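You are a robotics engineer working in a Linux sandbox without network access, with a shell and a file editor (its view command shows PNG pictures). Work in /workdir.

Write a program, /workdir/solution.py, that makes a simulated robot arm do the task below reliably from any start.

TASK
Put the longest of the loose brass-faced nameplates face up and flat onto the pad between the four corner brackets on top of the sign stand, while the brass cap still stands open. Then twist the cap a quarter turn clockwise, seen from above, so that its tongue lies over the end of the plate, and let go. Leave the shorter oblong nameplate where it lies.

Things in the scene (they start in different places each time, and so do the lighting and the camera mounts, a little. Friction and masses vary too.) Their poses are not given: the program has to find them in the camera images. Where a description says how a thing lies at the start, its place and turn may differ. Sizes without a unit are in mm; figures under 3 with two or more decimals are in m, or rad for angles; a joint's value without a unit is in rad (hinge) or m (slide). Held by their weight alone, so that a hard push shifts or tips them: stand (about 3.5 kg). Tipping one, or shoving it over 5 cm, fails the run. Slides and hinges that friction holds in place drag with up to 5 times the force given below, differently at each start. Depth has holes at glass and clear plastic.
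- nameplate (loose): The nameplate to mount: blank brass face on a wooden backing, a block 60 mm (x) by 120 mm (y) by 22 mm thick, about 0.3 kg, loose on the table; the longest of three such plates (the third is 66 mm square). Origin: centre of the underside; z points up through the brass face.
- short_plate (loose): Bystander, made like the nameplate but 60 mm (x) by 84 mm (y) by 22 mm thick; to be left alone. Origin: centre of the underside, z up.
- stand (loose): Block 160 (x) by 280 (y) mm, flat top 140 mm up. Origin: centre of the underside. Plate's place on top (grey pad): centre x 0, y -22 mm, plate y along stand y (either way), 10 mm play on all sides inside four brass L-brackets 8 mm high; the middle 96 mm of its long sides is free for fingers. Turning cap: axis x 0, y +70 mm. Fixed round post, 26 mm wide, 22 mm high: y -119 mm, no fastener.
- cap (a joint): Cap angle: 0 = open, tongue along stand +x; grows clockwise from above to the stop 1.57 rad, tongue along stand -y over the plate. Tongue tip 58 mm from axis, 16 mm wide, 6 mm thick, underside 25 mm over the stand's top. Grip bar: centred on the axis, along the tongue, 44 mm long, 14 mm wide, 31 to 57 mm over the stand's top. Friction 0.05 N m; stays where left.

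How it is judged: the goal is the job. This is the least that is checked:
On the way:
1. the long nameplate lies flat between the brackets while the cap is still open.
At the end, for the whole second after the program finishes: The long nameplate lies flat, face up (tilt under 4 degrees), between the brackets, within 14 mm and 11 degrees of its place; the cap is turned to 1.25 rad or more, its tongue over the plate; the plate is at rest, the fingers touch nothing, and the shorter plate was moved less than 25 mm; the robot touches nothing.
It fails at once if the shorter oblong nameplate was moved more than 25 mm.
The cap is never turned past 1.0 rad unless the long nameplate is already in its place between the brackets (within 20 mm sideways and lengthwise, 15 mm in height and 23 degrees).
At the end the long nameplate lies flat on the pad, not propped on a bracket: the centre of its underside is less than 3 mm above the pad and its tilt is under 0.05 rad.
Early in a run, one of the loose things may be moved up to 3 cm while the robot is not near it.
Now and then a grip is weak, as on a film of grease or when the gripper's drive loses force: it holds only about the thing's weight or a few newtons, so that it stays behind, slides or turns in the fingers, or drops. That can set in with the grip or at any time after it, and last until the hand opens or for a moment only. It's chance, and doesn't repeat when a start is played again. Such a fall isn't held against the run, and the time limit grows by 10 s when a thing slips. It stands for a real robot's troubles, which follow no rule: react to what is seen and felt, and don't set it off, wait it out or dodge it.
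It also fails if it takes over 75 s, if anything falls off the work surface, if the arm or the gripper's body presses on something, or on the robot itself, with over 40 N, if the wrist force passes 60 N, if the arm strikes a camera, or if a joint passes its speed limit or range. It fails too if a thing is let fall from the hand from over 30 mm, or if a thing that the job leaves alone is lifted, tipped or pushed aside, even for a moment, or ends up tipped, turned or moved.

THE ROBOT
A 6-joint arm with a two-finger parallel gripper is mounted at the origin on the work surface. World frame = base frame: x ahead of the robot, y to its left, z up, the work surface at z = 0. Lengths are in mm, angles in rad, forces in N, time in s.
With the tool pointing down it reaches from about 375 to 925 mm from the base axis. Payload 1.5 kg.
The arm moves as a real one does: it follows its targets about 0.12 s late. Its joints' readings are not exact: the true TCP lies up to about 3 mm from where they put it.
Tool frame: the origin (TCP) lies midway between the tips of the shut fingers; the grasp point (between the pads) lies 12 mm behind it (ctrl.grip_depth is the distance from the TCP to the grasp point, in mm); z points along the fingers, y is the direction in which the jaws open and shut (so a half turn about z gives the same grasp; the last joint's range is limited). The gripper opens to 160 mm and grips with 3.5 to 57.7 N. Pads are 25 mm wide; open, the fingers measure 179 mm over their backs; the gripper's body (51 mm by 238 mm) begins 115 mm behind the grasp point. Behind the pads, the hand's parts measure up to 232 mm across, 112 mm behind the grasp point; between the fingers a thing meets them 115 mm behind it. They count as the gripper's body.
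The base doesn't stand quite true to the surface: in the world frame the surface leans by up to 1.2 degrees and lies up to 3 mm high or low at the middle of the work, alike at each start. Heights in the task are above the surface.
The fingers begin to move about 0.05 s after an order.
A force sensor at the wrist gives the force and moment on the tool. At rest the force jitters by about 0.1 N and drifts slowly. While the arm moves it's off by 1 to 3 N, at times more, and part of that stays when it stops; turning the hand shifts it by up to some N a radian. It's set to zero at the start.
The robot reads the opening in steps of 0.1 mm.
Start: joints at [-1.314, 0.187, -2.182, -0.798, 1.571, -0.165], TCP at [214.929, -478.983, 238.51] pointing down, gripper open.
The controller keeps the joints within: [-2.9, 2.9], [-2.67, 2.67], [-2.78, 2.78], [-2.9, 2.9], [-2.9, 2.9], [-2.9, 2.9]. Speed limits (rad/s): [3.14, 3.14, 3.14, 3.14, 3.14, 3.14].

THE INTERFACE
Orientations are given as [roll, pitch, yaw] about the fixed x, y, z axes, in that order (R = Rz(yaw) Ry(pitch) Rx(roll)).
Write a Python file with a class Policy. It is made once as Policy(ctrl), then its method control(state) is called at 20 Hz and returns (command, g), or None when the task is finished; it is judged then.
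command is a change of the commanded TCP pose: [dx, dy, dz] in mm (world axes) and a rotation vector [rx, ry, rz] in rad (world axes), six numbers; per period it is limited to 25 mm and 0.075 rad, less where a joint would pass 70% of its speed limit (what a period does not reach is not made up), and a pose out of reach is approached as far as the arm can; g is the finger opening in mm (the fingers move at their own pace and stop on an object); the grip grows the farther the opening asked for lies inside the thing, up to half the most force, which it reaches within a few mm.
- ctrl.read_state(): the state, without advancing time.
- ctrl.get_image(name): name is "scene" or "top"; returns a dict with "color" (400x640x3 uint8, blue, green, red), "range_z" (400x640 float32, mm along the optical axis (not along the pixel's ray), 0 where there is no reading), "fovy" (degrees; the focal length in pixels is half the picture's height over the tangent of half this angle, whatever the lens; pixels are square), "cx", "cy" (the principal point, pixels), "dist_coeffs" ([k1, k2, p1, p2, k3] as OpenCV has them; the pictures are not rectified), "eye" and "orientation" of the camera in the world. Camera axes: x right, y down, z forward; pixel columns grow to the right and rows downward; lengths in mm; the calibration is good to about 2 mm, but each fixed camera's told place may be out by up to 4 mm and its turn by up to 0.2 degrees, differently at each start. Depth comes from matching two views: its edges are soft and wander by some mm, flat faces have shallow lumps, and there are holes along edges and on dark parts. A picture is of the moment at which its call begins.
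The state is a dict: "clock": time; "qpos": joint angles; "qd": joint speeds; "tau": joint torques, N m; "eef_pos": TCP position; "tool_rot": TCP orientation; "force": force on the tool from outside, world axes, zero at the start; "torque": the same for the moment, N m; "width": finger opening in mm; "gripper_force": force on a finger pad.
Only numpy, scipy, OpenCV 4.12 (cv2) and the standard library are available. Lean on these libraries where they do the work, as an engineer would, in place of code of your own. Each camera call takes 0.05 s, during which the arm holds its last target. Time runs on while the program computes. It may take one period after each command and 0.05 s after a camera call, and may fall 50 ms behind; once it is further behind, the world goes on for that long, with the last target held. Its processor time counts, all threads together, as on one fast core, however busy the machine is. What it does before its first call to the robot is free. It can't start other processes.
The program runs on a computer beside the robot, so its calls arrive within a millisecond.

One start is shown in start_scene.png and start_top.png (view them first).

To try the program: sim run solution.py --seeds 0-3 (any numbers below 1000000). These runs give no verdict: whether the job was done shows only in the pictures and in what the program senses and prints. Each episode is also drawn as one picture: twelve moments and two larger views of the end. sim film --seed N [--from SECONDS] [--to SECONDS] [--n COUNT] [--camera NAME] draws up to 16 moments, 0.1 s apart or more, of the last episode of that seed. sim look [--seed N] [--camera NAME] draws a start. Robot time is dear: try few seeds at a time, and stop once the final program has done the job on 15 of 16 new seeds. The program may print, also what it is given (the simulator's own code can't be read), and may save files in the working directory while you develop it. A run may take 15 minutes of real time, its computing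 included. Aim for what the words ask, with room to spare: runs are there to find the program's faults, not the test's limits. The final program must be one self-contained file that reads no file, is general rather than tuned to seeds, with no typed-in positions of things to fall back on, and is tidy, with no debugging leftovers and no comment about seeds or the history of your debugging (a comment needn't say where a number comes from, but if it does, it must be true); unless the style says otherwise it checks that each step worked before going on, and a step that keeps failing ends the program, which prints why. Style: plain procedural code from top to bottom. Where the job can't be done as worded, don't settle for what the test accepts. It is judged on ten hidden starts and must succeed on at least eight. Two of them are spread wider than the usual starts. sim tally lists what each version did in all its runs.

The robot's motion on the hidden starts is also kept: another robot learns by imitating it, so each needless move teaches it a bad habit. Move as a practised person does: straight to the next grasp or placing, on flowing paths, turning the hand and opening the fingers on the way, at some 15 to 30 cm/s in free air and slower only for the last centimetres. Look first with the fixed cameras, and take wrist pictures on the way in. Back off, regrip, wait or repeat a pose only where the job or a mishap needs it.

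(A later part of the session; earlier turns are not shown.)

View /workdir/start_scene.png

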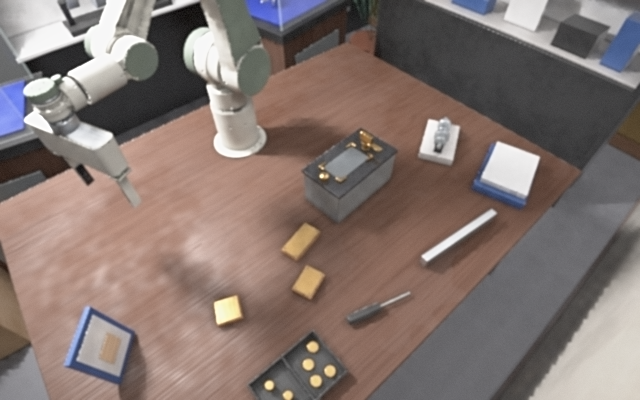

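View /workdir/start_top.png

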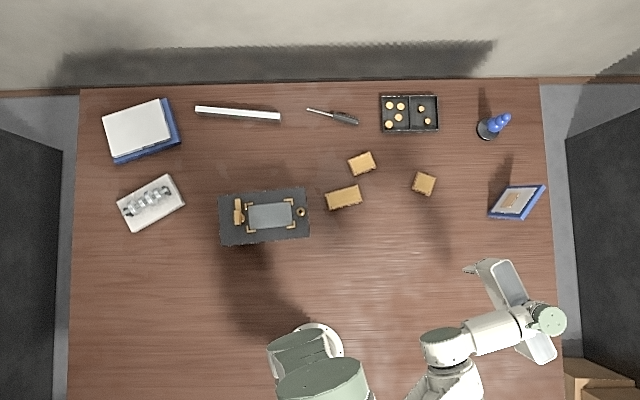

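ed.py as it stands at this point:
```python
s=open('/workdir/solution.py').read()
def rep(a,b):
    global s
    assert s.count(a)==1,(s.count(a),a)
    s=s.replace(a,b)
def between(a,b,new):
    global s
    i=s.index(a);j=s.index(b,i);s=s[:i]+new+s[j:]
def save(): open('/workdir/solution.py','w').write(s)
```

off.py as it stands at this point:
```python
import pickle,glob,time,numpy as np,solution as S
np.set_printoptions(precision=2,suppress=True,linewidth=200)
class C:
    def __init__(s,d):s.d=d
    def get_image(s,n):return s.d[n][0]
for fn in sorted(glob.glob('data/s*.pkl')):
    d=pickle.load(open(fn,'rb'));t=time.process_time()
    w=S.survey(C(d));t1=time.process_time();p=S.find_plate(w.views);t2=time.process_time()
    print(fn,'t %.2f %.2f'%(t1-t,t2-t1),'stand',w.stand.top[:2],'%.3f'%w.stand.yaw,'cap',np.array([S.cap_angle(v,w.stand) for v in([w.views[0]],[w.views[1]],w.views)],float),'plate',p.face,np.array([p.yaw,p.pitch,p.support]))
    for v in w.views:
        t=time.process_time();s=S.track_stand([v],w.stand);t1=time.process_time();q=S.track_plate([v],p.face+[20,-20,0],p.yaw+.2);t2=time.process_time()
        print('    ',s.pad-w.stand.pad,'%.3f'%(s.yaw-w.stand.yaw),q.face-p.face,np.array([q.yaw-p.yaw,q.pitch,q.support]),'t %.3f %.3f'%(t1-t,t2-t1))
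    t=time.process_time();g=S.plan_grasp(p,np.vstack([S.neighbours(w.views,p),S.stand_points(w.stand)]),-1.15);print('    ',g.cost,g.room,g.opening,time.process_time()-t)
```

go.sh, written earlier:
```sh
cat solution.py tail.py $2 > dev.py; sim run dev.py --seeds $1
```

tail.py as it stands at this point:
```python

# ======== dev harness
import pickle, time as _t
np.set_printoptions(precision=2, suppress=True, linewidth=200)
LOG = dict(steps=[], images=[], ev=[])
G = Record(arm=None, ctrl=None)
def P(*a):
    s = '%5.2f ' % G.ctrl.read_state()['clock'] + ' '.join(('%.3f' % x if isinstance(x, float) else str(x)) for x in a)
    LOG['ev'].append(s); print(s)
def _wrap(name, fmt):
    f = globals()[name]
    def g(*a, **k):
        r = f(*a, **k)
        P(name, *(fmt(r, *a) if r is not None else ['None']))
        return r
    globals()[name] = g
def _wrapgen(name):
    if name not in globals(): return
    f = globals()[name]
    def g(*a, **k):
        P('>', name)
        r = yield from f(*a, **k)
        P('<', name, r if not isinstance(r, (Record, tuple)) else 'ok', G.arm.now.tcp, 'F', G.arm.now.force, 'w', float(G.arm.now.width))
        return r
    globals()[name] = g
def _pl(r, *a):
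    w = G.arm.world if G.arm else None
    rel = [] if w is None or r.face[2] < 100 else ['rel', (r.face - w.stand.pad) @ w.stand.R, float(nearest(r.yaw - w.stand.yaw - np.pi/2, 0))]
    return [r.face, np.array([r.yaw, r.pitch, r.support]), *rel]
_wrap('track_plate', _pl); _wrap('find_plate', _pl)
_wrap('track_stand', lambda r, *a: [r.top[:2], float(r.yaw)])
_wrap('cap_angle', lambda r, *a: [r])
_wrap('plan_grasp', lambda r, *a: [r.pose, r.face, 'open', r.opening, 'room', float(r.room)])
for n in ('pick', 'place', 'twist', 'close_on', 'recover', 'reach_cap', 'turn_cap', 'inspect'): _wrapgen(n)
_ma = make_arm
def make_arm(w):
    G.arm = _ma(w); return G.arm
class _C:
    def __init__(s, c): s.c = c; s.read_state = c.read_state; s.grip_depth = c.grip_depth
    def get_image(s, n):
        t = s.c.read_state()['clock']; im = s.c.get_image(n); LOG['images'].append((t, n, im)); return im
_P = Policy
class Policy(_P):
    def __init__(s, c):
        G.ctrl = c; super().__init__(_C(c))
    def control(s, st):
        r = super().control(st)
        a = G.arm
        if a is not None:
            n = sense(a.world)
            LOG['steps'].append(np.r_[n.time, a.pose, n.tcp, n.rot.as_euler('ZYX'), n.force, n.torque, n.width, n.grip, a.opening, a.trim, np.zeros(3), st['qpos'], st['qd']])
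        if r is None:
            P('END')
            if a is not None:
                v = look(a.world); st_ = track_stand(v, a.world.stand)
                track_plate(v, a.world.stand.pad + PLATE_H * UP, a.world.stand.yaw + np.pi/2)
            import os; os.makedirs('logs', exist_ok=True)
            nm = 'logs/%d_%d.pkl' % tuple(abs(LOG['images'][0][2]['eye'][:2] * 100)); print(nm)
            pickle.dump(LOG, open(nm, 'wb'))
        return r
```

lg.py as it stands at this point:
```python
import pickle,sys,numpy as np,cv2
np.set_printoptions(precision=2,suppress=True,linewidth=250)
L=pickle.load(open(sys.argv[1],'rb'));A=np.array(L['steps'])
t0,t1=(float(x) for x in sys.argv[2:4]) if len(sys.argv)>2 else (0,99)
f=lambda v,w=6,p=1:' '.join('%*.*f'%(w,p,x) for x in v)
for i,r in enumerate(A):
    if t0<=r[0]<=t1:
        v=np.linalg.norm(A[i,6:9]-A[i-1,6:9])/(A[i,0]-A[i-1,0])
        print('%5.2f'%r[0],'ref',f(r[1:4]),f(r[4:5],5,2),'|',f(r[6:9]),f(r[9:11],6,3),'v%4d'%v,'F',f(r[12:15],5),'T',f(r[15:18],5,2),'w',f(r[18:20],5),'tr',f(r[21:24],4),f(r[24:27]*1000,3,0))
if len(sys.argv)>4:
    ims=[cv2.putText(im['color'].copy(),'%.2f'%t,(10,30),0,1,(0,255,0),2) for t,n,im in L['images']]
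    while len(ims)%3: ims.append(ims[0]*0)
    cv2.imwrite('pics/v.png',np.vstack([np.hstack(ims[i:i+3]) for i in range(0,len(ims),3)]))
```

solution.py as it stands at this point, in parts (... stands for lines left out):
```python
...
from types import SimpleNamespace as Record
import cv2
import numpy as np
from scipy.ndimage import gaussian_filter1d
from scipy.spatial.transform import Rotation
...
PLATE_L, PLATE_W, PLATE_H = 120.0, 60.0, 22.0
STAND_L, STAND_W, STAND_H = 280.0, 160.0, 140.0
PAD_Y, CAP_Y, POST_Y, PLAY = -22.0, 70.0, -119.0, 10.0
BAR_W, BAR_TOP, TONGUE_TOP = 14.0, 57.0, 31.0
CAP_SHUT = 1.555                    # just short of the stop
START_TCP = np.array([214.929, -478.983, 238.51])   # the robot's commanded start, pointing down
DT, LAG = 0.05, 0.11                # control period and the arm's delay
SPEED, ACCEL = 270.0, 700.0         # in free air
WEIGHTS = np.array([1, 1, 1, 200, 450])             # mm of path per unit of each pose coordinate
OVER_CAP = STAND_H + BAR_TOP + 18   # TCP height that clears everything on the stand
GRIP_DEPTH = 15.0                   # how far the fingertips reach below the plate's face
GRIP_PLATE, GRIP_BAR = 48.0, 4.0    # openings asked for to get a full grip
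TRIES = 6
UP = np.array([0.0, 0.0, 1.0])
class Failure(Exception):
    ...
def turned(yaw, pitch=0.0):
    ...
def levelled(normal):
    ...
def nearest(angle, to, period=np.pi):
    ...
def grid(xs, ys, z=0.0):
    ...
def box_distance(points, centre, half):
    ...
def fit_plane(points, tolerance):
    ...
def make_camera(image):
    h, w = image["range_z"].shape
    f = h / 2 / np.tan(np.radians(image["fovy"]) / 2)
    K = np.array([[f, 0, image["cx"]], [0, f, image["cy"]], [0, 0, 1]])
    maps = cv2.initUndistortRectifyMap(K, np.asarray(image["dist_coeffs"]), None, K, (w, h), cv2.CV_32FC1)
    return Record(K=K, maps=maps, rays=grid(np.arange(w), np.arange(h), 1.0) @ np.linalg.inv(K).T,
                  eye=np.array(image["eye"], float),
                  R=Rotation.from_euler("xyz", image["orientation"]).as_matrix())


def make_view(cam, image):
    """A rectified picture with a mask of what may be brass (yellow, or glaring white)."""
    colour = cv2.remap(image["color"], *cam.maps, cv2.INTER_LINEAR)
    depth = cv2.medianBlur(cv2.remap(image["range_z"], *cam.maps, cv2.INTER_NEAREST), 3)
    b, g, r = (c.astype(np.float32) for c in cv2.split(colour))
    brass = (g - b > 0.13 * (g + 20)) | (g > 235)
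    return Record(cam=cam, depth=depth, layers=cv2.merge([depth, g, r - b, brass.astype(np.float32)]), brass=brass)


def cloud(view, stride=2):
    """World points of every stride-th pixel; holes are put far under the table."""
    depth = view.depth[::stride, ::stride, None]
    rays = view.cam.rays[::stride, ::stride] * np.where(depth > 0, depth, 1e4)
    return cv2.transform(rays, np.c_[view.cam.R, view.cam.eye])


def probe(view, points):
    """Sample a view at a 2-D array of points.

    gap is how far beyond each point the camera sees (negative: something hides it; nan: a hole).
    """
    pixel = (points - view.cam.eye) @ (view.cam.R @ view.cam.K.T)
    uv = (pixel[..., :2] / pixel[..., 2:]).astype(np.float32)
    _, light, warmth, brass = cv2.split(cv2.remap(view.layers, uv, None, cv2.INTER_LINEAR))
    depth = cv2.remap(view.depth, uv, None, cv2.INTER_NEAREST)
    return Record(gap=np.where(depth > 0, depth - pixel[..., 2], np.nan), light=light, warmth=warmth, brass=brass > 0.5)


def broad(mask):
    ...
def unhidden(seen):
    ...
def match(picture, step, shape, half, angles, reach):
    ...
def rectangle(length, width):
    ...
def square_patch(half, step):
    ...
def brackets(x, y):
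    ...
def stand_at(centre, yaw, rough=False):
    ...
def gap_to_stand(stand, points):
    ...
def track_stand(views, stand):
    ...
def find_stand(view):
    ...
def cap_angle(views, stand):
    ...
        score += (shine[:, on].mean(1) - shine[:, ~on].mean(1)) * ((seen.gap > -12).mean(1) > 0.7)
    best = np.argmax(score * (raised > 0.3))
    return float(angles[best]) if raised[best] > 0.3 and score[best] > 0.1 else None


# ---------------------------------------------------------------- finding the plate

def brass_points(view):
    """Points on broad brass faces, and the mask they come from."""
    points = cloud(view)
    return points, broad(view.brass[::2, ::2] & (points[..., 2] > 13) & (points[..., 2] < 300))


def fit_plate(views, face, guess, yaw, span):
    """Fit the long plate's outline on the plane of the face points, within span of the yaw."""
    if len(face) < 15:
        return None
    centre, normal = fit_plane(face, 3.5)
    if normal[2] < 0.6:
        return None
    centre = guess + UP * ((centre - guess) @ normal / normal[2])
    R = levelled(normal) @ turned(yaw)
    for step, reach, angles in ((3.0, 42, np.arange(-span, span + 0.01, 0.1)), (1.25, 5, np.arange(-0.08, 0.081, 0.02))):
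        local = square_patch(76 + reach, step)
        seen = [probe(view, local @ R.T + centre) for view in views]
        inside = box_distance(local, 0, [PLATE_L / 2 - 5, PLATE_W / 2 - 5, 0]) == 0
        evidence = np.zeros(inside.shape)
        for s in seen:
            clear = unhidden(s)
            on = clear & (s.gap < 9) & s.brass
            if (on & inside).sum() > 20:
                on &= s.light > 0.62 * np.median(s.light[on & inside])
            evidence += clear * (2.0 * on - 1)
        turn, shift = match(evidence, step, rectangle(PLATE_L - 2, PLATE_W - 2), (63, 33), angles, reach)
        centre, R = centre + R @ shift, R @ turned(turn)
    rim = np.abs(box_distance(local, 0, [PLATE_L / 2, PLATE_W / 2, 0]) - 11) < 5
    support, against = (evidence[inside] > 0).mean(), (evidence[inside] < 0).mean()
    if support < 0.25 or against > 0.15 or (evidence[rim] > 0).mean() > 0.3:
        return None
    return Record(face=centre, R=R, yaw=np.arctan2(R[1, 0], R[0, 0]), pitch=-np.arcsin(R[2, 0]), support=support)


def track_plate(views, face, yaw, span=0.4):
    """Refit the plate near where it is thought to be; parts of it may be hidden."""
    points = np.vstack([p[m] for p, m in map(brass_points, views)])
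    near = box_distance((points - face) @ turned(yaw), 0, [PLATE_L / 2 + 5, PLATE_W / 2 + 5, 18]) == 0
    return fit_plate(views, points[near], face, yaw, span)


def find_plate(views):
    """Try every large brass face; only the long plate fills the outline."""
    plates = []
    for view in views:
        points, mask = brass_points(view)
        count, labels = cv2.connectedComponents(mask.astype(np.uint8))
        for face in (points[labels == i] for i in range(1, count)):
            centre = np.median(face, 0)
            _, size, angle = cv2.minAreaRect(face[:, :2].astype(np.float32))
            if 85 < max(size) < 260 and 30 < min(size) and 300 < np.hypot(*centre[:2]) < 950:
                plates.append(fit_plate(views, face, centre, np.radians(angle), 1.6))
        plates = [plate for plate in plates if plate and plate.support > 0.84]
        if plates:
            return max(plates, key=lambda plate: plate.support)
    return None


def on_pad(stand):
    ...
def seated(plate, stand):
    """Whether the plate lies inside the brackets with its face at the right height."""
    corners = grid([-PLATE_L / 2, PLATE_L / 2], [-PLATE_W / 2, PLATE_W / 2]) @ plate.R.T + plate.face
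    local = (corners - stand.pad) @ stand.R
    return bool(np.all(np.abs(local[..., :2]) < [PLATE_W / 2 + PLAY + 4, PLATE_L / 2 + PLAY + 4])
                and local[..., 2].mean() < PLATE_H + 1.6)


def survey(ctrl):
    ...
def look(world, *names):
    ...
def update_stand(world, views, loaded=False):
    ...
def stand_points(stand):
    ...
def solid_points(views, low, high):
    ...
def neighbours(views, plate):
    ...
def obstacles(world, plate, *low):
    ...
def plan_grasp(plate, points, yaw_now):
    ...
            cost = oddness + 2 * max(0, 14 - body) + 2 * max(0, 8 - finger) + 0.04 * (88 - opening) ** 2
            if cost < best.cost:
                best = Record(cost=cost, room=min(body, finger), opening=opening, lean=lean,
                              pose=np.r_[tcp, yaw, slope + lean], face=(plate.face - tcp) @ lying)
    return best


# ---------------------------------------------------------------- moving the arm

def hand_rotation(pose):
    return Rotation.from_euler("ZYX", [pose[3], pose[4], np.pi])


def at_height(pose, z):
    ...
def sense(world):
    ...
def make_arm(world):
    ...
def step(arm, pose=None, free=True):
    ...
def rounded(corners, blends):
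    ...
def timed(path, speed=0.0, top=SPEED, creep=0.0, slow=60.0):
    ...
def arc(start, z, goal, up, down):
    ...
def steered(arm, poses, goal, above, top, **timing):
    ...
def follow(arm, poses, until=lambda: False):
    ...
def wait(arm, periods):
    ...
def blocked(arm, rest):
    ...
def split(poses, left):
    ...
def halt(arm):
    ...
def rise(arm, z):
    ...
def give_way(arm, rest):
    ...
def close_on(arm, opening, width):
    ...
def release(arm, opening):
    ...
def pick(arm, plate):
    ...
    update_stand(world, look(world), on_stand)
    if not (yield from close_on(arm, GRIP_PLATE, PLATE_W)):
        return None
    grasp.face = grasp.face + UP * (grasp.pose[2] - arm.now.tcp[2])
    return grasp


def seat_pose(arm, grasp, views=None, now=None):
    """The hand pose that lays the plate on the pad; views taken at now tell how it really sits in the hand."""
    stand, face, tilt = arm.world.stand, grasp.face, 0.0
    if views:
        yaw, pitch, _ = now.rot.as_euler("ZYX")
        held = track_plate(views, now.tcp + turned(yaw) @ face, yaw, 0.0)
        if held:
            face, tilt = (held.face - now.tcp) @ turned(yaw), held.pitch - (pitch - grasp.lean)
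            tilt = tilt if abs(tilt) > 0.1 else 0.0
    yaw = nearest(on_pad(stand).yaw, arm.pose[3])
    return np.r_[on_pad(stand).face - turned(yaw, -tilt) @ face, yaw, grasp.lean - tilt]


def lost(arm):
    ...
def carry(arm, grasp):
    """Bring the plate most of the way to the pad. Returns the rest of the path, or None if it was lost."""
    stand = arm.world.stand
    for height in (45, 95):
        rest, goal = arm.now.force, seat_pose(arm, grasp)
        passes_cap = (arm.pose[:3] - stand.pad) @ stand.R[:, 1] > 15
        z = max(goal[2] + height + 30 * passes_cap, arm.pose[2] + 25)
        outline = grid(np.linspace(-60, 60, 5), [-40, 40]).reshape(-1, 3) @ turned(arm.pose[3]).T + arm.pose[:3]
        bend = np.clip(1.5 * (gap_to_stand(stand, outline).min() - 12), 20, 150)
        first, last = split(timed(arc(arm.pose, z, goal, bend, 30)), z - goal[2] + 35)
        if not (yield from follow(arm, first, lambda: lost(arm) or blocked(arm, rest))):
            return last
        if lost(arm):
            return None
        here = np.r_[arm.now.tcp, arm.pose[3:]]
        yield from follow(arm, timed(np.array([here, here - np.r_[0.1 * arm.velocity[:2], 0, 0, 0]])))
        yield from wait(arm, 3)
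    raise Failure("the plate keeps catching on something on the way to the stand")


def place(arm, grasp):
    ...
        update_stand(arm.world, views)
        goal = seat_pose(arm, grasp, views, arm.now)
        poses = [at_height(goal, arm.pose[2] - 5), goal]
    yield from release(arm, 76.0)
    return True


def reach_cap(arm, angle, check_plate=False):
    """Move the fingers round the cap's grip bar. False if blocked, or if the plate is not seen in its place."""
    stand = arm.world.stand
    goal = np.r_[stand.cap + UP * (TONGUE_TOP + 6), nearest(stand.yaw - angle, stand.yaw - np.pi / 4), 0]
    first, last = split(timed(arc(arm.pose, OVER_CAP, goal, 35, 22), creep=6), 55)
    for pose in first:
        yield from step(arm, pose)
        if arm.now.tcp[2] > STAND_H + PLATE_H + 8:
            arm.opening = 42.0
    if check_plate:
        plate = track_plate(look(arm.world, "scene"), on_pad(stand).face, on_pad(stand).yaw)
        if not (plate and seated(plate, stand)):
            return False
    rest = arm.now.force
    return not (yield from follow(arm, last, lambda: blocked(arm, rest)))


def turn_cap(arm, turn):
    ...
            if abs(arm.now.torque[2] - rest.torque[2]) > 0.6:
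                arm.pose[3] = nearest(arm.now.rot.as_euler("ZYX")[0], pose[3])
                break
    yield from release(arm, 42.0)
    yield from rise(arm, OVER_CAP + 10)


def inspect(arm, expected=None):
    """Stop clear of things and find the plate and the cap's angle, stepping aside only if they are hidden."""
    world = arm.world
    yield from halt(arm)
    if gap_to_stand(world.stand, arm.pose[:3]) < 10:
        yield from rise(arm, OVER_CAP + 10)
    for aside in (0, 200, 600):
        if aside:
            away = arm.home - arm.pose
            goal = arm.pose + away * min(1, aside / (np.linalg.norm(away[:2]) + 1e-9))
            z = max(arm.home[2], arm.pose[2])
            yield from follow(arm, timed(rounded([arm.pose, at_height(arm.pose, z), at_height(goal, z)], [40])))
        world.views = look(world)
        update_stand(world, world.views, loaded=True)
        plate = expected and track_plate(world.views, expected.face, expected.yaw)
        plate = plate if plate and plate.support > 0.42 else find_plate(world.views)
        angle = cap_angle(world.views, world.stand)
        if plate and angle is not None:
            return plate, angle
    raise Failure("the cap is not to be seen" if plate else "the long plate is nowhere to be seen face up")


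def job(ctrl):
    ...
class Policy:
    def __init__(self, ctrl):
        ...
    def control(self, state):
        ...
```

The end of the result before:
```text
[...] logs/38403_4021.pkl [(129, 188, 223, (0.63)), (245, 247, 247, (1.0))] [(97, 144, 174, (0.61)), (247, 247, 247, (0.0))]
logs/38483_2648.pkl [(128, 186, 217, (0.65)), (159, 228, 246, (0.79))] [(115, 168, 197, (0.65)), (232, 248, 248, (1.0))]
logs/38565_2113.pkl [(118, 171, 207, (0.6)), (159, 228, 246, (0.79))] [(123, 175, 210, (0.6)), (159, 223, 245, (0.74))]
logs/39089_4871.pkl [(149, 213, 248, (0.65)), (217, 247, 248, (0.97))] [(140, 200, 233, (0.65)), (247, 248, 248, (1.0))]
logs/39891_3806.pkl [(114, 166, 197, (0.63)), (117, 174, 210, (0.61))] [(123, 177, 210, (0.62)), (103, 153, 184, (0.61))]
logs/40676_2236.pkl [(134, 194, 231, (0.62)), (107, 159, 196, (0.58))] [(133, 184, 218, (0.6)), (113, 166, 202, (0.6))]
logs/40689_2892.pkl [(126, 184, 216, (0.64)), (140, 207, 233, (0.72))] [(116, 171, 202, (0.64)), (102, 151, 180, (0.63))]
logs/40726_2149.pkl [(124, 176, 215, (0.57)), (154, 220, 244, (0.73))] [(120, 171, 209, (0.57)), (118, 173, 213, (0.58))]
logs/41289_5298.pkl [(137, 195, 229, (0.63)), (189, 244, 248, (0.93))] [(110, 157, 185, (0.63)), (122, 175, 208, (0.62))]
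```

```bash
cd /workdir; python3 - <<'E'
from ed import *
import ed
between("def make_view","def cloud",'''def make_view(cam, image):
    """A rectified picture with a mask of what may be brass or wood, less the things known to stay put."""
    colour = cv2.remap(image["color"], *cam.maps, cv2.INTER_LINEAR)
    depth = cv2.medianBlur(cv2.remap(image["range_z"], *cam.maps, cv2.INTER_NEAREST), 3)
    b, g, r = (c.astype(np.float32) for c in cv2.split(colour))
    warm = (g - b > 0.13 * (g + 20)) | (r - b > 0.24 * (r + 20)) | (g > 235)
    warm &= np.abs(depth - cam.bystanders) > 9
    return Record(cam=cam, depth=depth, warm=warm, layers=cv2.merge([g, r - b, g - b, warm.astype(np.float32)]))


''')
rep('''eye=np.array(image["eye"], float),''','''eye=np.array(image["eye"], float), bystanders=np.zeros((h, w), np.float32),''')
rep("    _, light, warmth, brass = cv2.split","    light, red, yellow, warm = cv2.split")
rep(", light=light, warmth=warmth, brass=brass > 0.5)",",\n                  light=light, red=red, yellow=yellow, warm=warm > 0.5)")
ed.s=ed.s.replace(".warmth",".red").replace(".brass",".warm").replace("brass_points","warm_points")
rep("Points on broad brass faces, and the mask they come from.","A view's points and the mask of those on broad brass or wooden faces.")
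rep("Try every large brass face","Try every large brass or wooden face")
rep('''        evidence = np.zeros(inside.shape)
''','''        evidence, hues = np.zeros(inside.shape), []
''')
rep('''            evidence += clear * (2.0 * on - 1)
''','''            evidence += clear * (2.0 * on - 1)
            hues.append((s.yellow - 0.47 * s.red)[on & inside])   # brass above zero, wood below
''')
rep("support < 0.25","support < 0.4")
rep("-np.arcsin(R[2, 0]), support=support)","-np.arcsin(R[2, 0]),\n                  support=support, face_up=np.concatenate(hues).mean() > -2.5)")
rep("plate if plate and plate.support > 0.42 else find_plate(world.views)","plate or find_plate(world.views)")
rep("Whether the plate lies inside the brackets with its face at the right height.","Whether the plate lies face up inside the brackets, at the right height.")
rep("    return bool(np.all(np.abs(local[..., :2])","    return bool(plate.face_up and np.all(np.abs(local[..., :2])")
rep("def look(",'''def note_bystanders(world, plate):
    """Remember the other low things, so that a dropped plate that lands against one is told apart from it."""
    def apart(points):
        return box_distance((points - plate.face) @ plate.R, 0, [PLATE_L / 2, PLATE_W / 2, 25]) > 9

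    for view in world.views:
        points = cloud(view, 1)
        low = (points[..., 2] > 10) & (points[..., 2] < 32)
        low[low] = apart(points[low])
        view.cam.bystanders = np.where(low, view.depth, 0)
    points = solid_points(world.views, 12, 90)
    world.first_views, world.low = world.views, points[apart(points)]


def look(''')
rep("# ---------------------------------------------------------------- moving the arm",'''def free_spot(world, near):
    """The nearest bare place on the table with room to lean the hand both ways: x, y and yaw."""
    high = np.vstack([stand_points(world.stand), world.tall])[::3]
    spots = [np.array([r * np.cos(a), r * np.sin(a), 0]) for r in range(520, 700, 30) for a in np.arange(-1, 1, 0.06)]
    for spot in sorted(spots, key=lambda spot: np.linalg.norm(spot - near)):
        yaw = np.arctan2(spot[1], spot[0]) - np.pi / 2
        R = turned(yaw)
        if (box_distance(((high - spot) @ R)[:, :2], 0, [240, 135]).min() > 0
                and box_distance(((world.low[::2] - spot) @ R)[:, :2], 0, [90, 75]).min() > 0
                and not (probe(world.first_views[0], square_patch(90, 45) + spot).gap > 15).any()):
            return np.r_[spot[:2], yaw]
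    raise Failure("there is no room on the table to turn the plate over")


# ---------------------------------------------------------------- moving the arm''')
between("def carry","def reach_cap",'''def lower(arm, poses, z):
    """Follow the poses down until the held plate is felt to land, near TCP height z. False if it was lost."""
    forces = []
    for pose in poses:
        yield from step(arm, pose, free=pose[2] > z + 10)
        if lost(arm):
            return False
        forces.append(arm.now.force[2])
        if forces[-1] - np.median(forces[-12:]) > (3.5 if arm.now.tcp[2] < z + 7 else 7):
            break
    yield from halt(arm)
    return True


def carry(arm, grasp):
    """Bring the plate most of the way to the pad. Returns the rest of the path, or None if it was lost."""
    stand = arm.world.stand
    for height in (45, 95):
        rest, goal = arm.now.force, seat_pose(arm, grasp)
        passes_cap = (arm.pose[:3] - stand.pad) @ stand.R[:, 1] > 15
        z = max(goal[2] + height + 30 * passes_cap, arm.pose[2] + 25)
        outline = grid(np.linspace(-60, 60, 5), [-40, 40]).reshape(-1, 3) @ turned(arm.pose[3]).T + arm.pose[:3]
        bend = np.clip(1.5 * (gap_to_stand(stand, outline).min() - 12), 20, 150)
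        first, last = split(timed(arc(arm.pose, z, goal, bend, 30)), z - goal[2] + 35)
        if not (yield from follow(arm, first, lambda: lost(arm) or blocked(arm, rest))):
            return last
        if lost(arm):
            return None
        here = np.r_[arm.now.tcp, arm.pose[3:]]
        yield from follow(arm, timed(np.array([here, here - np.r_[0.1 * arm.velocity[:2], 0, 0, 0]])))
        yield from wait(arm, 3)
    raise Failure("the plate keeps catching on something on the way to the stand")


def place(arm, grasp):
    """Carry the plate over, see how it sits in the hand and set it down. False if it was lost."""
    poses = yield from carry(arm, grasp)
    if poses is None:
        return False
    views = look(arm.world, "scene")
    for tries_left in (2, 1, 0):
        update_stand(arm.world, views)
        goal = seat_pose(arm, grasp, views)
        poses = steered(arm, poses, at_height(goal, goal[2] - 6), 22, 140, creep=11, slow=20)
        if not (yield from lower(arm, poses, goal[2])):
            return False
        if arm.now.tcp[2] < goal[2] + 4 or not tries_left:
            break
        # It came down on a bracket: lift it, take a still look with both cameras and aim again.
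        yield from rise(arm, arm.pose[2] + 25)
        yield from wait(arm, 3)
        views, poses = look(arm.world), [goal]
    yield from release(arm, 76.0)
    return True


def turn_over(arm, grasp):
    """Turn a held face-down plate face up: lay it on a free spot, stand it on end and lay it over."""
    x, y, yaw = free_spot(arm.world, arm.pose[:3])
    yaw = nearest(yaw, arm.pose[3])

    def about_centre(height, lean):
        return np.r_[np.array([x, y, height]) + turned(yaw, lean) @ (4 * UP), yaw, lean]

    def put_down(goal, z):
        first, last = split(timed(arc(arm.pose, z, at_height(goal, goal[2] - 6), 15, 12), creep=11, slow=20), 22)
        held = not (yield from follow(arm, first, lambda: lost(arm))) and (yield from lower(arm, last, goal[2]))
        if held:
            yield from release(arm, 84.0)
        return held

    flat = np.r_[np.array([x, y, PLATE_H]) - turned(yaw) @ grasp.face, yaw, grasp.lean]
    near_stand = gap_to_stand(arm.world.stand, np.linspace(arm.pose[:3], flat[:3], 20)).min() < 50
    if not (yield from put_down(flat, OVER_CAP + 10 if near_stand else 85)):
        return
    for before, after in ((PLATE_H / 2, PLATE_L / 2), (PLATE_L / 2, PLATE_H / 2)):
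        yield from follow(arm, timed(np.array([arm.pose, about_centre(before, -np.pi / 4)])))
        yield from wait(arm, 2)
        if not ((yield from close_on(arm, GRIP_PLATE, PLATE_W))
                and (yield from put_down(about_centre(after, np.pi / 4), 90))):
            break
    arm.opening = 84.0
    yield from follow(arm, timed(rounded([arm.pose, at_height(arm.pose, arm.pose[2] + 40), about_centre(140, 0)], [30])))


''')
between("def seat_pose","def lost",'''def seat_pose(arm, grasp, views=None):
    """The hand pose that lays the plate on the pad; views just taken tell how it really sits in the hand."""
    face, tilt, pad = grasp.face, 0.0, on_pad(arm.world.stand)
    if views:
        yaw, pitch, _ = arm.now.rot.as_euler("ZYX")
        held = track_plate(views, arm.now.tcp + turned(yaw) @ face, yaw, 0.0)
        if held:
            face, tilt = (held.face - arm.now.tcp) @ turned(yaw), held.pitch - (pitch - grasp.lean)
            tilt = tilt if abs(tilt) > 0.1 else 0.0
    yaw = nearest(pad.yaw, arm.pose[3])
    return np.r_[pad.face - turned(yaw, -tilt) @ face, yaw, grasp.lean - tilt]


''')
between("def inspect","class Policy",'''def inspect(arm, expected=None, mishap=False):
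    """Stop clear of things and find the plate and the cap's angle, stepping aside only if they are hidden."""
    world = arm.world
    if mishap:
        arm.opening = max(arm.opening, 76.0)
    yield from halt(arm)
    yield from rise(arm, OVER_CAP + 10 if gap_to_stand(world.stand, arm.pose[:3]) < 10 else 85)
    if mishap:
        yield from wait(arm, 4)   # a dropped plate has to come to rest
    for aside in (0, 200, 600):
        if aside:
            away = arm.home - arm.pose
            goal = arm.pose + away * min(1, aside / (np.linalg.norm(away[:2]) + 1e-9))
            z = max(arm.home[2], arm.pose[2])
            yield from follow(arm, timed(rounded([arm.pose, at_height(arm.pose, z), at_height(goal, z)], [40])))
        world.views = look(world)
        update_stand(world, world.views, loaded=True)
        plate = (expected and track_plate(world.views, expected.face, expected.yaw)) or find_plate(world.views)
        angle = cap_angle(world.views, world.stand)
        if plate and angle is not None:
            return plate, angle
    raise Failure("the cap is not to be seen" if plate else "the long plate is nowhere to be seen lying flat")


def job(ctrl):
    """Each pass does what is still to do and then checks it; without a mishap one pass is all."""
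    world = survey(ctrl)
    plate, angle = find_plate(world.views), cap_angle(world.views, world.stand)
    arm = make_arm(world)
    if plate is None or angle is None:
        plate, angle = yield from inspect(arm)
    note_bystanders(world, plate)

    for _ in range(TRIES):
        mishap = False
        if seated(plate, world.stand):
            if (yield from reach_cap(arm, angle)):
                yield from turn_cap(arm, CAP_SHUT - angle)
        elif angle > 0.6:
            # The tongue is in the plate's way: open the cap first.
            if (yield from reach_cap(arm, angle)):
                yield from turn_cap(arm, 0.1 - angle)
        else:
            grasp = yield from pick(arm, plate)
            if grasp and not plate.face_up:
                yield from turn_over(arm, grasp)
                plate, mishap = Record(face=np.r_[arm.pose[:2], PLATE_H], yaw=arm.pose[3]), True
            elif grasp and (yield from place(arm, grasp)):
                plate = on_pad(world.stand)
                if (yield from reach_cap(arm, angle, check_plate=True)):
                    yield from turn_cap(arm, CAP_SHUT - angle)
            else:
                mishap = True
        plate, angle = yield from inspect(arm, plate, mishap)
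        if seated(plate, world.stand) and angle > 1.38:
            return
    raise Failure("the cap does not turn home" if seated(plate, world.stand) else "the plate could not be seated")


''')
rep("on_pad(stand).face, on_pad(stand).yaw)","pad.face, pad.yaw)")
rep("    stand = arm.world.stand\n    goal = np.r_[stand.cap","    stand, pad = arm.world.stand, on_pad(arm.world.stand)\n    goal = np.r_[stand.cap")
save()
t=open('tail.py').read()
t=t.replace("r.support])","r.support, r.face_up])").replace("'recover'","'turn_over'").replace("pickle.dump(LOG,","LOG['images']=LOG['images'][:2]+LOG['images'][2:][-22:]; pickle.dump(LOG,")
open('tail.py','w').write(t)
E
OPENBLAS_NUM_THREADS=1 python3 off.py | grep cap | cut -c1-170;  bash go.sh 22-23 f4.py | grep -v -e track_stand -e close_on
```

```text
data/s0.pkl t 0.10 0.04 stand [647.09 185.18] 0.259 cap [0.06 0.06 0.06] plate [ 443.29 -221.28   20.91] [ 1.22 -0.01  0.96]
data/s1.pkl t 0.11 0.07 stand [521.5  248.39] -0.297 cap [0.22 0.12 0.2 ] plate [ 652.61 -131.73   21.7 ] [1.85 0.01 0.93]
data/s10.pkl t 0.10 0.05 stand [592.85  55.26] -0.279 cap [0.22 0.2  0.22] plate [ 543.41 -427.39   22.4 ] [1.49 0.   0.94]
data/s11.pkl t 0.09 0.02 stand [590.79 217.62] -0.202 cap [0.32 0.18 0.28] plate [ 527.12 -199.08   22.04] [ 1.2  -0.02  0.96]
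data/s12.pkl t 0.11 0.02 stand [448.88 194.74] -0.151 cap [0.24 0.18 0.22] plate [438.44 -99.63  21.59] [1.69 0.01 0.95]
data/s13.pkl t 0.10 0.02 stand [659.   149.75] -0.209 cap [0.06 0.02 0.06] plate [ 556.98 -139.27   21.65] [-1.43 -0.01  0.97]
data/s14.pkl t 0.10 0.02 stand [472.23 228.46] 0.218 cap [0.26 0.24 0.26] plate [ 588.83 -134.81   21.83] [ 1.49 -0.    0.99]
data/s15.pkl t 0.10 0.02 stand [437.48 197.17] -0.088 cap [0.14 0.04 0.12] plate [ 423.83 -142.19   22.33] [1.92 0.03 0.94]
data/s16.pkl t 0.10 0.04 stand [633.87  99.43] -0.077 cap [0.2  0.14 0.18] plate [ 522.69 -358.61   21.33] [-1.24 -0.    0.97]
data/s17.pkl t 0.10 0.03 stand [620.08 111.74] -0.267 cap [0.24 0.14 0.2 ] plate [ 575.33 -143.57   21.07] [ 1.34 -0.    0.99]
data/s18.pkl t 0.10 0.02 stand [564.1 189.7] -0.265 cap [0.16 0.12 0.14] plate [426.2  -96.99  21.39] [ 1.76 -0.03  0.96]
data/s19.pkl t 0.10 0.05 stand [503.04 254.66] -0.252 cap [0.2 0.2 0.2] plate [ 544.49 -322.69   21.18] [1.68 0.02 0.99]
seed 22: ran (38.42 s, 0.12 s of it while the program computed)
  peaks (forces smoothed over 0.04 s; joint_speed as a share of its limit): {'wrist_N': 12.76, 'joint_speed': 0.44}
  printed:
     0.17 find_plate [575.18 -96.47  21.49] [1.91 0.   0.99 1.  ]
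     0.17 cap_angle 0.160
     0.22 > pick
     0.22 plan_grasp [575.18 -96.47   6.49  -1.23   0.  ] [ 0.  0. 15.] open 88.000 room 39.733
     2.52 track_plate [575.16 -92.64  22.36] [ 1.9  -0.04  0.88  1.  ]
     2.52 plan_grasp [575.18 -96.47   6.49  -1.23   0.  ] [ 0.  0. 15.] open 88.000 room 39.733
     3.57 < pick ok [576.55 -96.83   8.05] F [-0.48  0.86  1.59] w 59.664
     3.57 > place
     4.77 FAULT [576.83 -70.2  194.91]
     4.87 < place False [579.09 -46.43 194.65] F [0.05 0.49 0.32] w 60.568
     4.87 > inspect
     5.87 track_plate [ 617.59 -134.56   21.6 ] [1.89 0.01 0.9  0.  ]
     5.87 cap_angle 0.180
     5.87 < inspect ok [585.97  17.16 225.23] F [-0.66  0.14 -0.84] w 76.049
     5.87 > pick
     5.87 plan_grasp [ 617.59 -134.56    6.6    -1.25    0.  ] [ 0.  0. 15.] open 88.000 room 70.374
     6.97 track_plate [ 618.79 -138.24   21.28] [ 1.91 -0.01  0.96  0.  ]
     6.97 plan_grasp [ 617.59 -134.56    6.6    -1.25    0.  ] [ 0.  0. 15.] open 88.000 room 65.663
     8.02 < pick ok [ 619.29 -134.99    8.21] F [-0.64  0.21  1.98] w 60.003
     8.02 > turn_over
    26.92 < turn_over None [ 398.51 -334.09  144.26] F [-0.37  0.61  0.43] w 83.959
    26.92 > inspect
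    27.27 track_plate [ 400.25 -330.69   21.72] [-2.27 -0.01  0.99  1.  ]
    27.27 cap_angle 0.160
    27.27 < inspect ok [ 397.78 -335.44  144.52] F [-0.16  0.54  0.07] w 83.959
    27.27 > pick
    27.27 plan_grasp [ 400.25 -330.69    6.72   -2.27    0.  ] [ 0.  0. 15.] open 88.000 room 59.117
    27.67 track_plate [ 400.53 -329.61   21.45] [-2.25 -0.01  0.91  1.  ]
    27.67 plan_grasp [ 400.25 -330.69    6.72   -2.27    0.  ] [ 0.  0. 15.] open 88.000 room 59.117
    28.72 < pick ok [ 401.01 -331.57    7.35] F [-0.16 -0.37 -1.8 ] w 59.664
    28.72 > place
    31.22 track_plate [564.69  56.01 207.6 ] [-1.57  0.03  0.66  1.  ] rel [-36.67 -59.64  67.6 ] -0.097
    32.37 < place True [598.11 120.89 146.2 ] F [-0.21 -0.31 -0.09] w 64.071
    32.37 > reach_cap
    33.92 track_plate [599.67 118.31 160.84] [ 1.65 -0.01  0.99  1.  ] rel [ 4.23 -1.07 20.84] -0.020
    34.42 < reach_cap True [586.1  210.41 181.32] F [ 0.04 -0.24 -1.03] w 42.036
    34.42 > turn_cap
    36.87 < turn_cap None [589.91 212.62 221.36] F [0.24 0.14 1.52] w 42.036
    36.87 > inspect
    37.02 track_plate [599.99 117.97 161.28] [ 1.66 -0.    0.98  1.  ] rel [ 4.52 -1.44 21.28] -0.010
    37.02 cap_angle 1.420
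    37.02 < inspect ok [589.97 212.78 225.02] F [-0.07 -0.09  1.84] w 42.036
    37.02 END
    37.12 track_plate [600.24 117.66 161.19] [ 1.68 -0.01  0.97  1.  ] rel [ 4.74 -1.76 21.19] 0.010
    logs/38065_4966.pkl
seed 23: ran (37.54 s, 0.19 s of it while the program computed)
  peaks (forces smoothed over 0.04 s; joint_speed as a share of its limit): {'wrist_N': 18.38, 'joint_speed': 0.43}
  printed:
     0.16 find_plate [ 516.06 -276.71   21.38] [1.8  0.03 0.98 1.  ]
     0.16 cap_angle 0.200
     0.22 > pick
     0.22 plan_grasp [ 516.06 -276.71    6.38   -1.34    0.  ] [ 0.  0. 15.] open 88.000 room 32.541
     1.97 track_plate [ 519.78 -276.41   22.05] [ 1.8  -0.01  0.9   1.  ]
     1.97 plan_grasp [ 516.06 -276.71    6.38   -1.34    0.  ] [ 0.  0. 15.] open 88.000 room 32.541
     3.02 < pick ok [ 517.54 -277.51    8.06] F [0.5  0.46 0.96] w 59.664
     3.02 > place
     4.92 FAULT [462.25  11.64 195.66]
     5.02 < place False [458.08  37.6  196.12] F [0.52 0.52 0.47] w 60.568
     5.02 > inspect
     6.02 track_plate None
     6.02 find_plate [467.74 -36.1   21.28] [1.9  0.01 0.97 0.  ]
     6.02 cap_angle 0.200
     6.02 < inspect ok [447.16  99.9  225.4 ] F [-0.79 -0.35 -0.39] w 76.049
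     6.02 > pick
     6.02 plan_grasp [467.74 -36.1    6.28  -1.24   0.  ] [ 0.  0. 15.] open 88.000 room 51.928
     7.17 track_plate [471.6  -34.75  22.21] [1.91 0.   1.   0.  ]
     7.17 plan_grasp [467.74 -36.1    6.28  -1.24   0.  ] [ 0.  0. 15.] open 88.000 room 51.928
     8.22 < pick ok [468.13 -36.29   6.86] F [ 0.37  0.21 -1.9 ] w 59.777
     8.22 > turn_over
    26.67 < turn_over None [607.08 -58.99 144.15] F [-0.18  0.02  0.02] w 83.959
    26.67 > inspect
    27.02 track_plate [611.18 -61.33  21.75] [-1.68  0.02  0.92  1.  ]
    27.02 cap_angle 0.200
    27.02 < inspect ok [607.17 -61.21 144.5 ] F [ 0.06 -0.09 -0.04] w 83.959
    27.02 > pick
    27.02 plan_grasp [611.18 -61.33   6.75  -1.68   0.  ] [ 0.  0. 15.] open 88.000 room 95.338
    27.42 track_plate [611.11 -61.95  21.62] [-1.68  0.01  0.81  1.  ]
    27.42 plan_grasp [611.18 -61.33   6.75  -1.68   0.  ] [ 0.  0. 15.] open 88.000 room 95.338
    28.47 < pick ok [611.9  -61.58   7.28] F [-0.2  -0.46 -0.98] w 59.777
    28.47 > place
    30.27 track_plate [459.67 142.53 209.23] [-1.78 -0.01  0.65  1.  ] rel [ 58.23 -47.36  69.23] 0.015
    31.42 < place True [410.75 205.43 146.9 ] F [-0.98 -0.56 -0.22] w 64.071
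    31.42 > reach_cap
    32.97 track_plate [420.09 202.99 161.7 ] [ 1.36 -0.01  0.99  1.  ] rel [ 6.    2.58 21.7 ] 0.020
    33.47 < reach_cap True [433.63 290.47 180.06] F [-0.3   1.06 -0.68] w 42.036
    33.47 > turn_cap
    35.92 < turn_cap None [432.77 290.09 221.09] F [-0.36 -0.63  1.67] w 42.036
    35.92 > inspect
    36.07 track_plate [416.62 205.5  161.92] [1.35 0.   0.97 1.  ] rel [ 2.05  4.24 21.92] 0.010
    36.07 cap_angle 1.540
    36.07 < inspect ok [432.88 290.2  224.83] F [ 0.   -0.44  1.14] w 42.036
    36.07 END
    36.17 track_plate [416.63 205.28 161.63] [ 1.35 -0.01  0.95  1.  ] rel [ 2.1   4.03 21.63] 0.010
    logs/39801_3371.pkl
seed 22 drawn, picture: /workdir/pics/film_29_22.png
seed 23 drawn, picture: /workdir/pics/film_29_23.png
2 run
```

View /workdir/pics/film_29_22.png

```bash
cd /workdir; python3 lg.py logs/38065_4966.pkl 34.3 36.5 | cut -c1-135 | awk 'NR%3==1'; cat > capv.py <<'E'
import glob,inhand,numpy as np,cv2,solution as S
T=[]
for fn in sorted(glob.glob('logs/*')):
    L,w=inhand.load(fn)
    if fn[5:10] in('37318','38565','39089'):continue
    vs=[S.make_view(w.cams[n],im) for t,n,im in L['images'][-2:]]
    print(fn,[S.cap_angle(v,w.stand) for v in([vs[0]],[vs[1]],vs)])
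    v=vs[0];im=L['images'][-2][2];P=S.square_patch(90,.6)@w.stand.R.T+w.stand.cap+[0,0,30]
    pix=(P-v.cam.eye)@(v.cam.R@v.cam.K.T);uv=(pix[...,:2]/pix[...,2:]).astype(np.float32)
    c=cv2.remap(cv2.remap(im['color'],*v.cam.maps,1),uv,None,2);cv2.line(c,(150,0),(150,300),(0,0,255));T.append(cv2.putText(c,fn[5:10],(5,290),0,.7,(0,255,0)))
while len(T)%6:T.append(T[0]*0)
cv2.imwrite('pics/v.png',np.vstack([np.hstack(T[i:i+6]) for i in range(0,len(T),6)]))
E
python3 capv.py
```

View /workdir/pics/v.png

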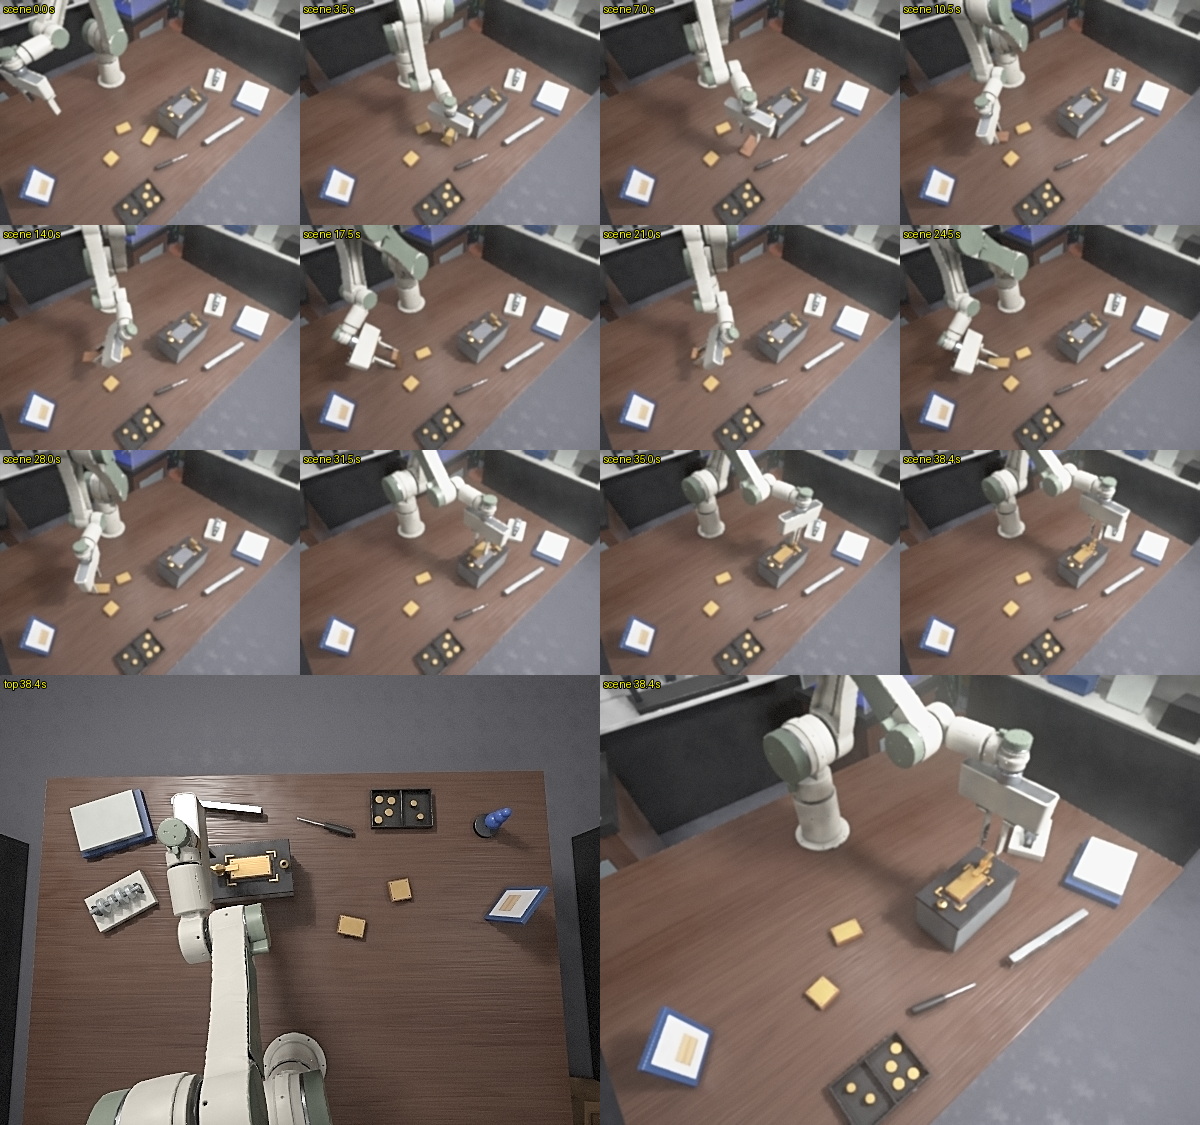

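```text
34.32 ref  586.4  210.5  177.9 -0.06 |  587.1  210.7  191.5 -0.064 -0.001 v 161 F   0.0  -0.2  -1.6 T  0.00  0.02 -0.03 w  42.0   0.0 t
34.47 ref  586.4  210.5  177.0 -0.06 |  586.4  210.4  178.8 -0.061  0.002 v  50 F   0.3  -0.2  -0.4 T  0.02 -0.02 -0.02 w  42.0   0.0 t
34.62 ref  586.4  210.5  177.0 -0.06 |  587.2  210.6  177.6 -0.061 -0.001 v  13 F   0.1  -0.1   0.2 T  0.01 -0.01 -0.03 w  20.0   0.0 t
34.77 ref  586.4  210.5  177.0 -0.08 |  587.4  211.2  177.8 -0.059 -0.001 v   0 F   1.7   1.1  -1.1 T  0.37 -0.27  0.14 w  14.0  28.3 t
34.92 ref  586.4  210.5  177.0 -0.17 |  587.4  211.2  177.7 -0.081 -0.002 v   0 F   1.1   1.5   1.0 T  0.39 -0.17  0.13 w  14.0  28.3 t
35.07 ref  586.4  210.5  177.0 -0.35 |  587.4  211.4  177.8 -0.171 -0.001 v   1 F   1.3   1.8   1.7 T  0.51 -0.20  0.14 w  14.0  28.3 t
35.22 ref  586.4  210.6  177.0 -0.55 |  587.5  211.8  177.8 -0.336 -0.001 v   2 F   2.8   2.9   0.1 T  0.79 -0.52  0.15 w  14.0  28.3 t
35.37 ref  586.7  210.9  177.0 -0.76 |  587.6  212.2  177.8 -0.536  0.000 v   2 F   4.2   4.3  -1.6 T  1.05 -0.96  0.17 w  14.0  28.3 t
35.52 ref  587.1  211.3  177.0 -0.96 |  587.8  212.5  177.8 -0.740  0.001 v   3 F   5.4   4.6  -1.4 T  1.14 -1.21  0.17 w  14.0  28.3 t
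35.67 ref  587.4  211.7  177.0 -1.17 |  588.2  212.9  177.8 -0.945  0.002 v   3 F   3.2   4.2   0.0 T  0.97 -0.71  0.17 w  14.0  28.3 t
35.82 ref  587.6  211.9  177.0 -1.33 |  588.6  213.1  177.8 -1.148  0.002 v   2 F   3.3   3.9  -1.1 T  0.93 -0.76  0.15 w  14.0  28.3 t
35.97 ref  587.9  212.2  177.0 -1.42 |  588.9  213.2  177.8 -1.313  0.003 v   2 F   4.0   3.3  -0.7 T  0.91 -0.93  0.15 w  14.0  28.3 t
36.12 ref  588.1  212.3  177.0 -1.46 |  589.1  213.3  177.8 -1.408  0.003 v   1 F   3.2   2.7   0.2 T  0.76 -0.71  0.14 w  14.0  28.3 t
36.27 ref  588.1  212.4  177.0 -1.46 |  589.2  213.3  177.7 -1.449  0.002 v   0 F   2.3   2.7   1.8 T  0.77 -0.51  0.14 w  14.0  28.3 t
36.42 ref  588.1  212.4  180.8 -1.46 |  587.7  210.8  175.5 -1.456 -0.004 v  35 F  -0.4  -1.1  -0.9 T -0.09  0.02 -0.02 w  26.6   0.0 t
logs/37596_3903.pkl [1.6200000000000019, 1.5000000000000018, 1.5800000000000018]
logs/37662_5186.pkl [1.5600000000000018, 1.5200000000000018, 1.5400000000000018]
logs/38065_4966.pkl [1.4000000000000017, 1.5000000000000018, 1.4600000000000017]
logs/38403_4021.pkl [1.5800000000000018, 1.4600000000000017, 1.5200000000000018]
logs/38483_2648.pkl [1.4400000000000017, 1.4600000000000017, 1.4400000000000017]
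logs/39801_3371.pkl [1.840000000000002, 1.820000000000002, 1.820000000000002]
logs/39891_3806.pkl [1.5400000000000018, 1.5200000000000018, 1.5400000000000018]
logs/40676_2236.pkl [0.800000000000001, 1.0000000000000013, 0.800000000000001]
logs/40689_2892.pkl [1.5800000000000018, 1.4800000000000018, 1.5200000000000018]
logs/40726_2149.pkl [1.5600000000000018, 1.4800000000000018, 1.4800000000000018]
logs/41289_5298.pkl [1.5600000000000018, 1.5200000000000018, 1.5200000000000018]
```

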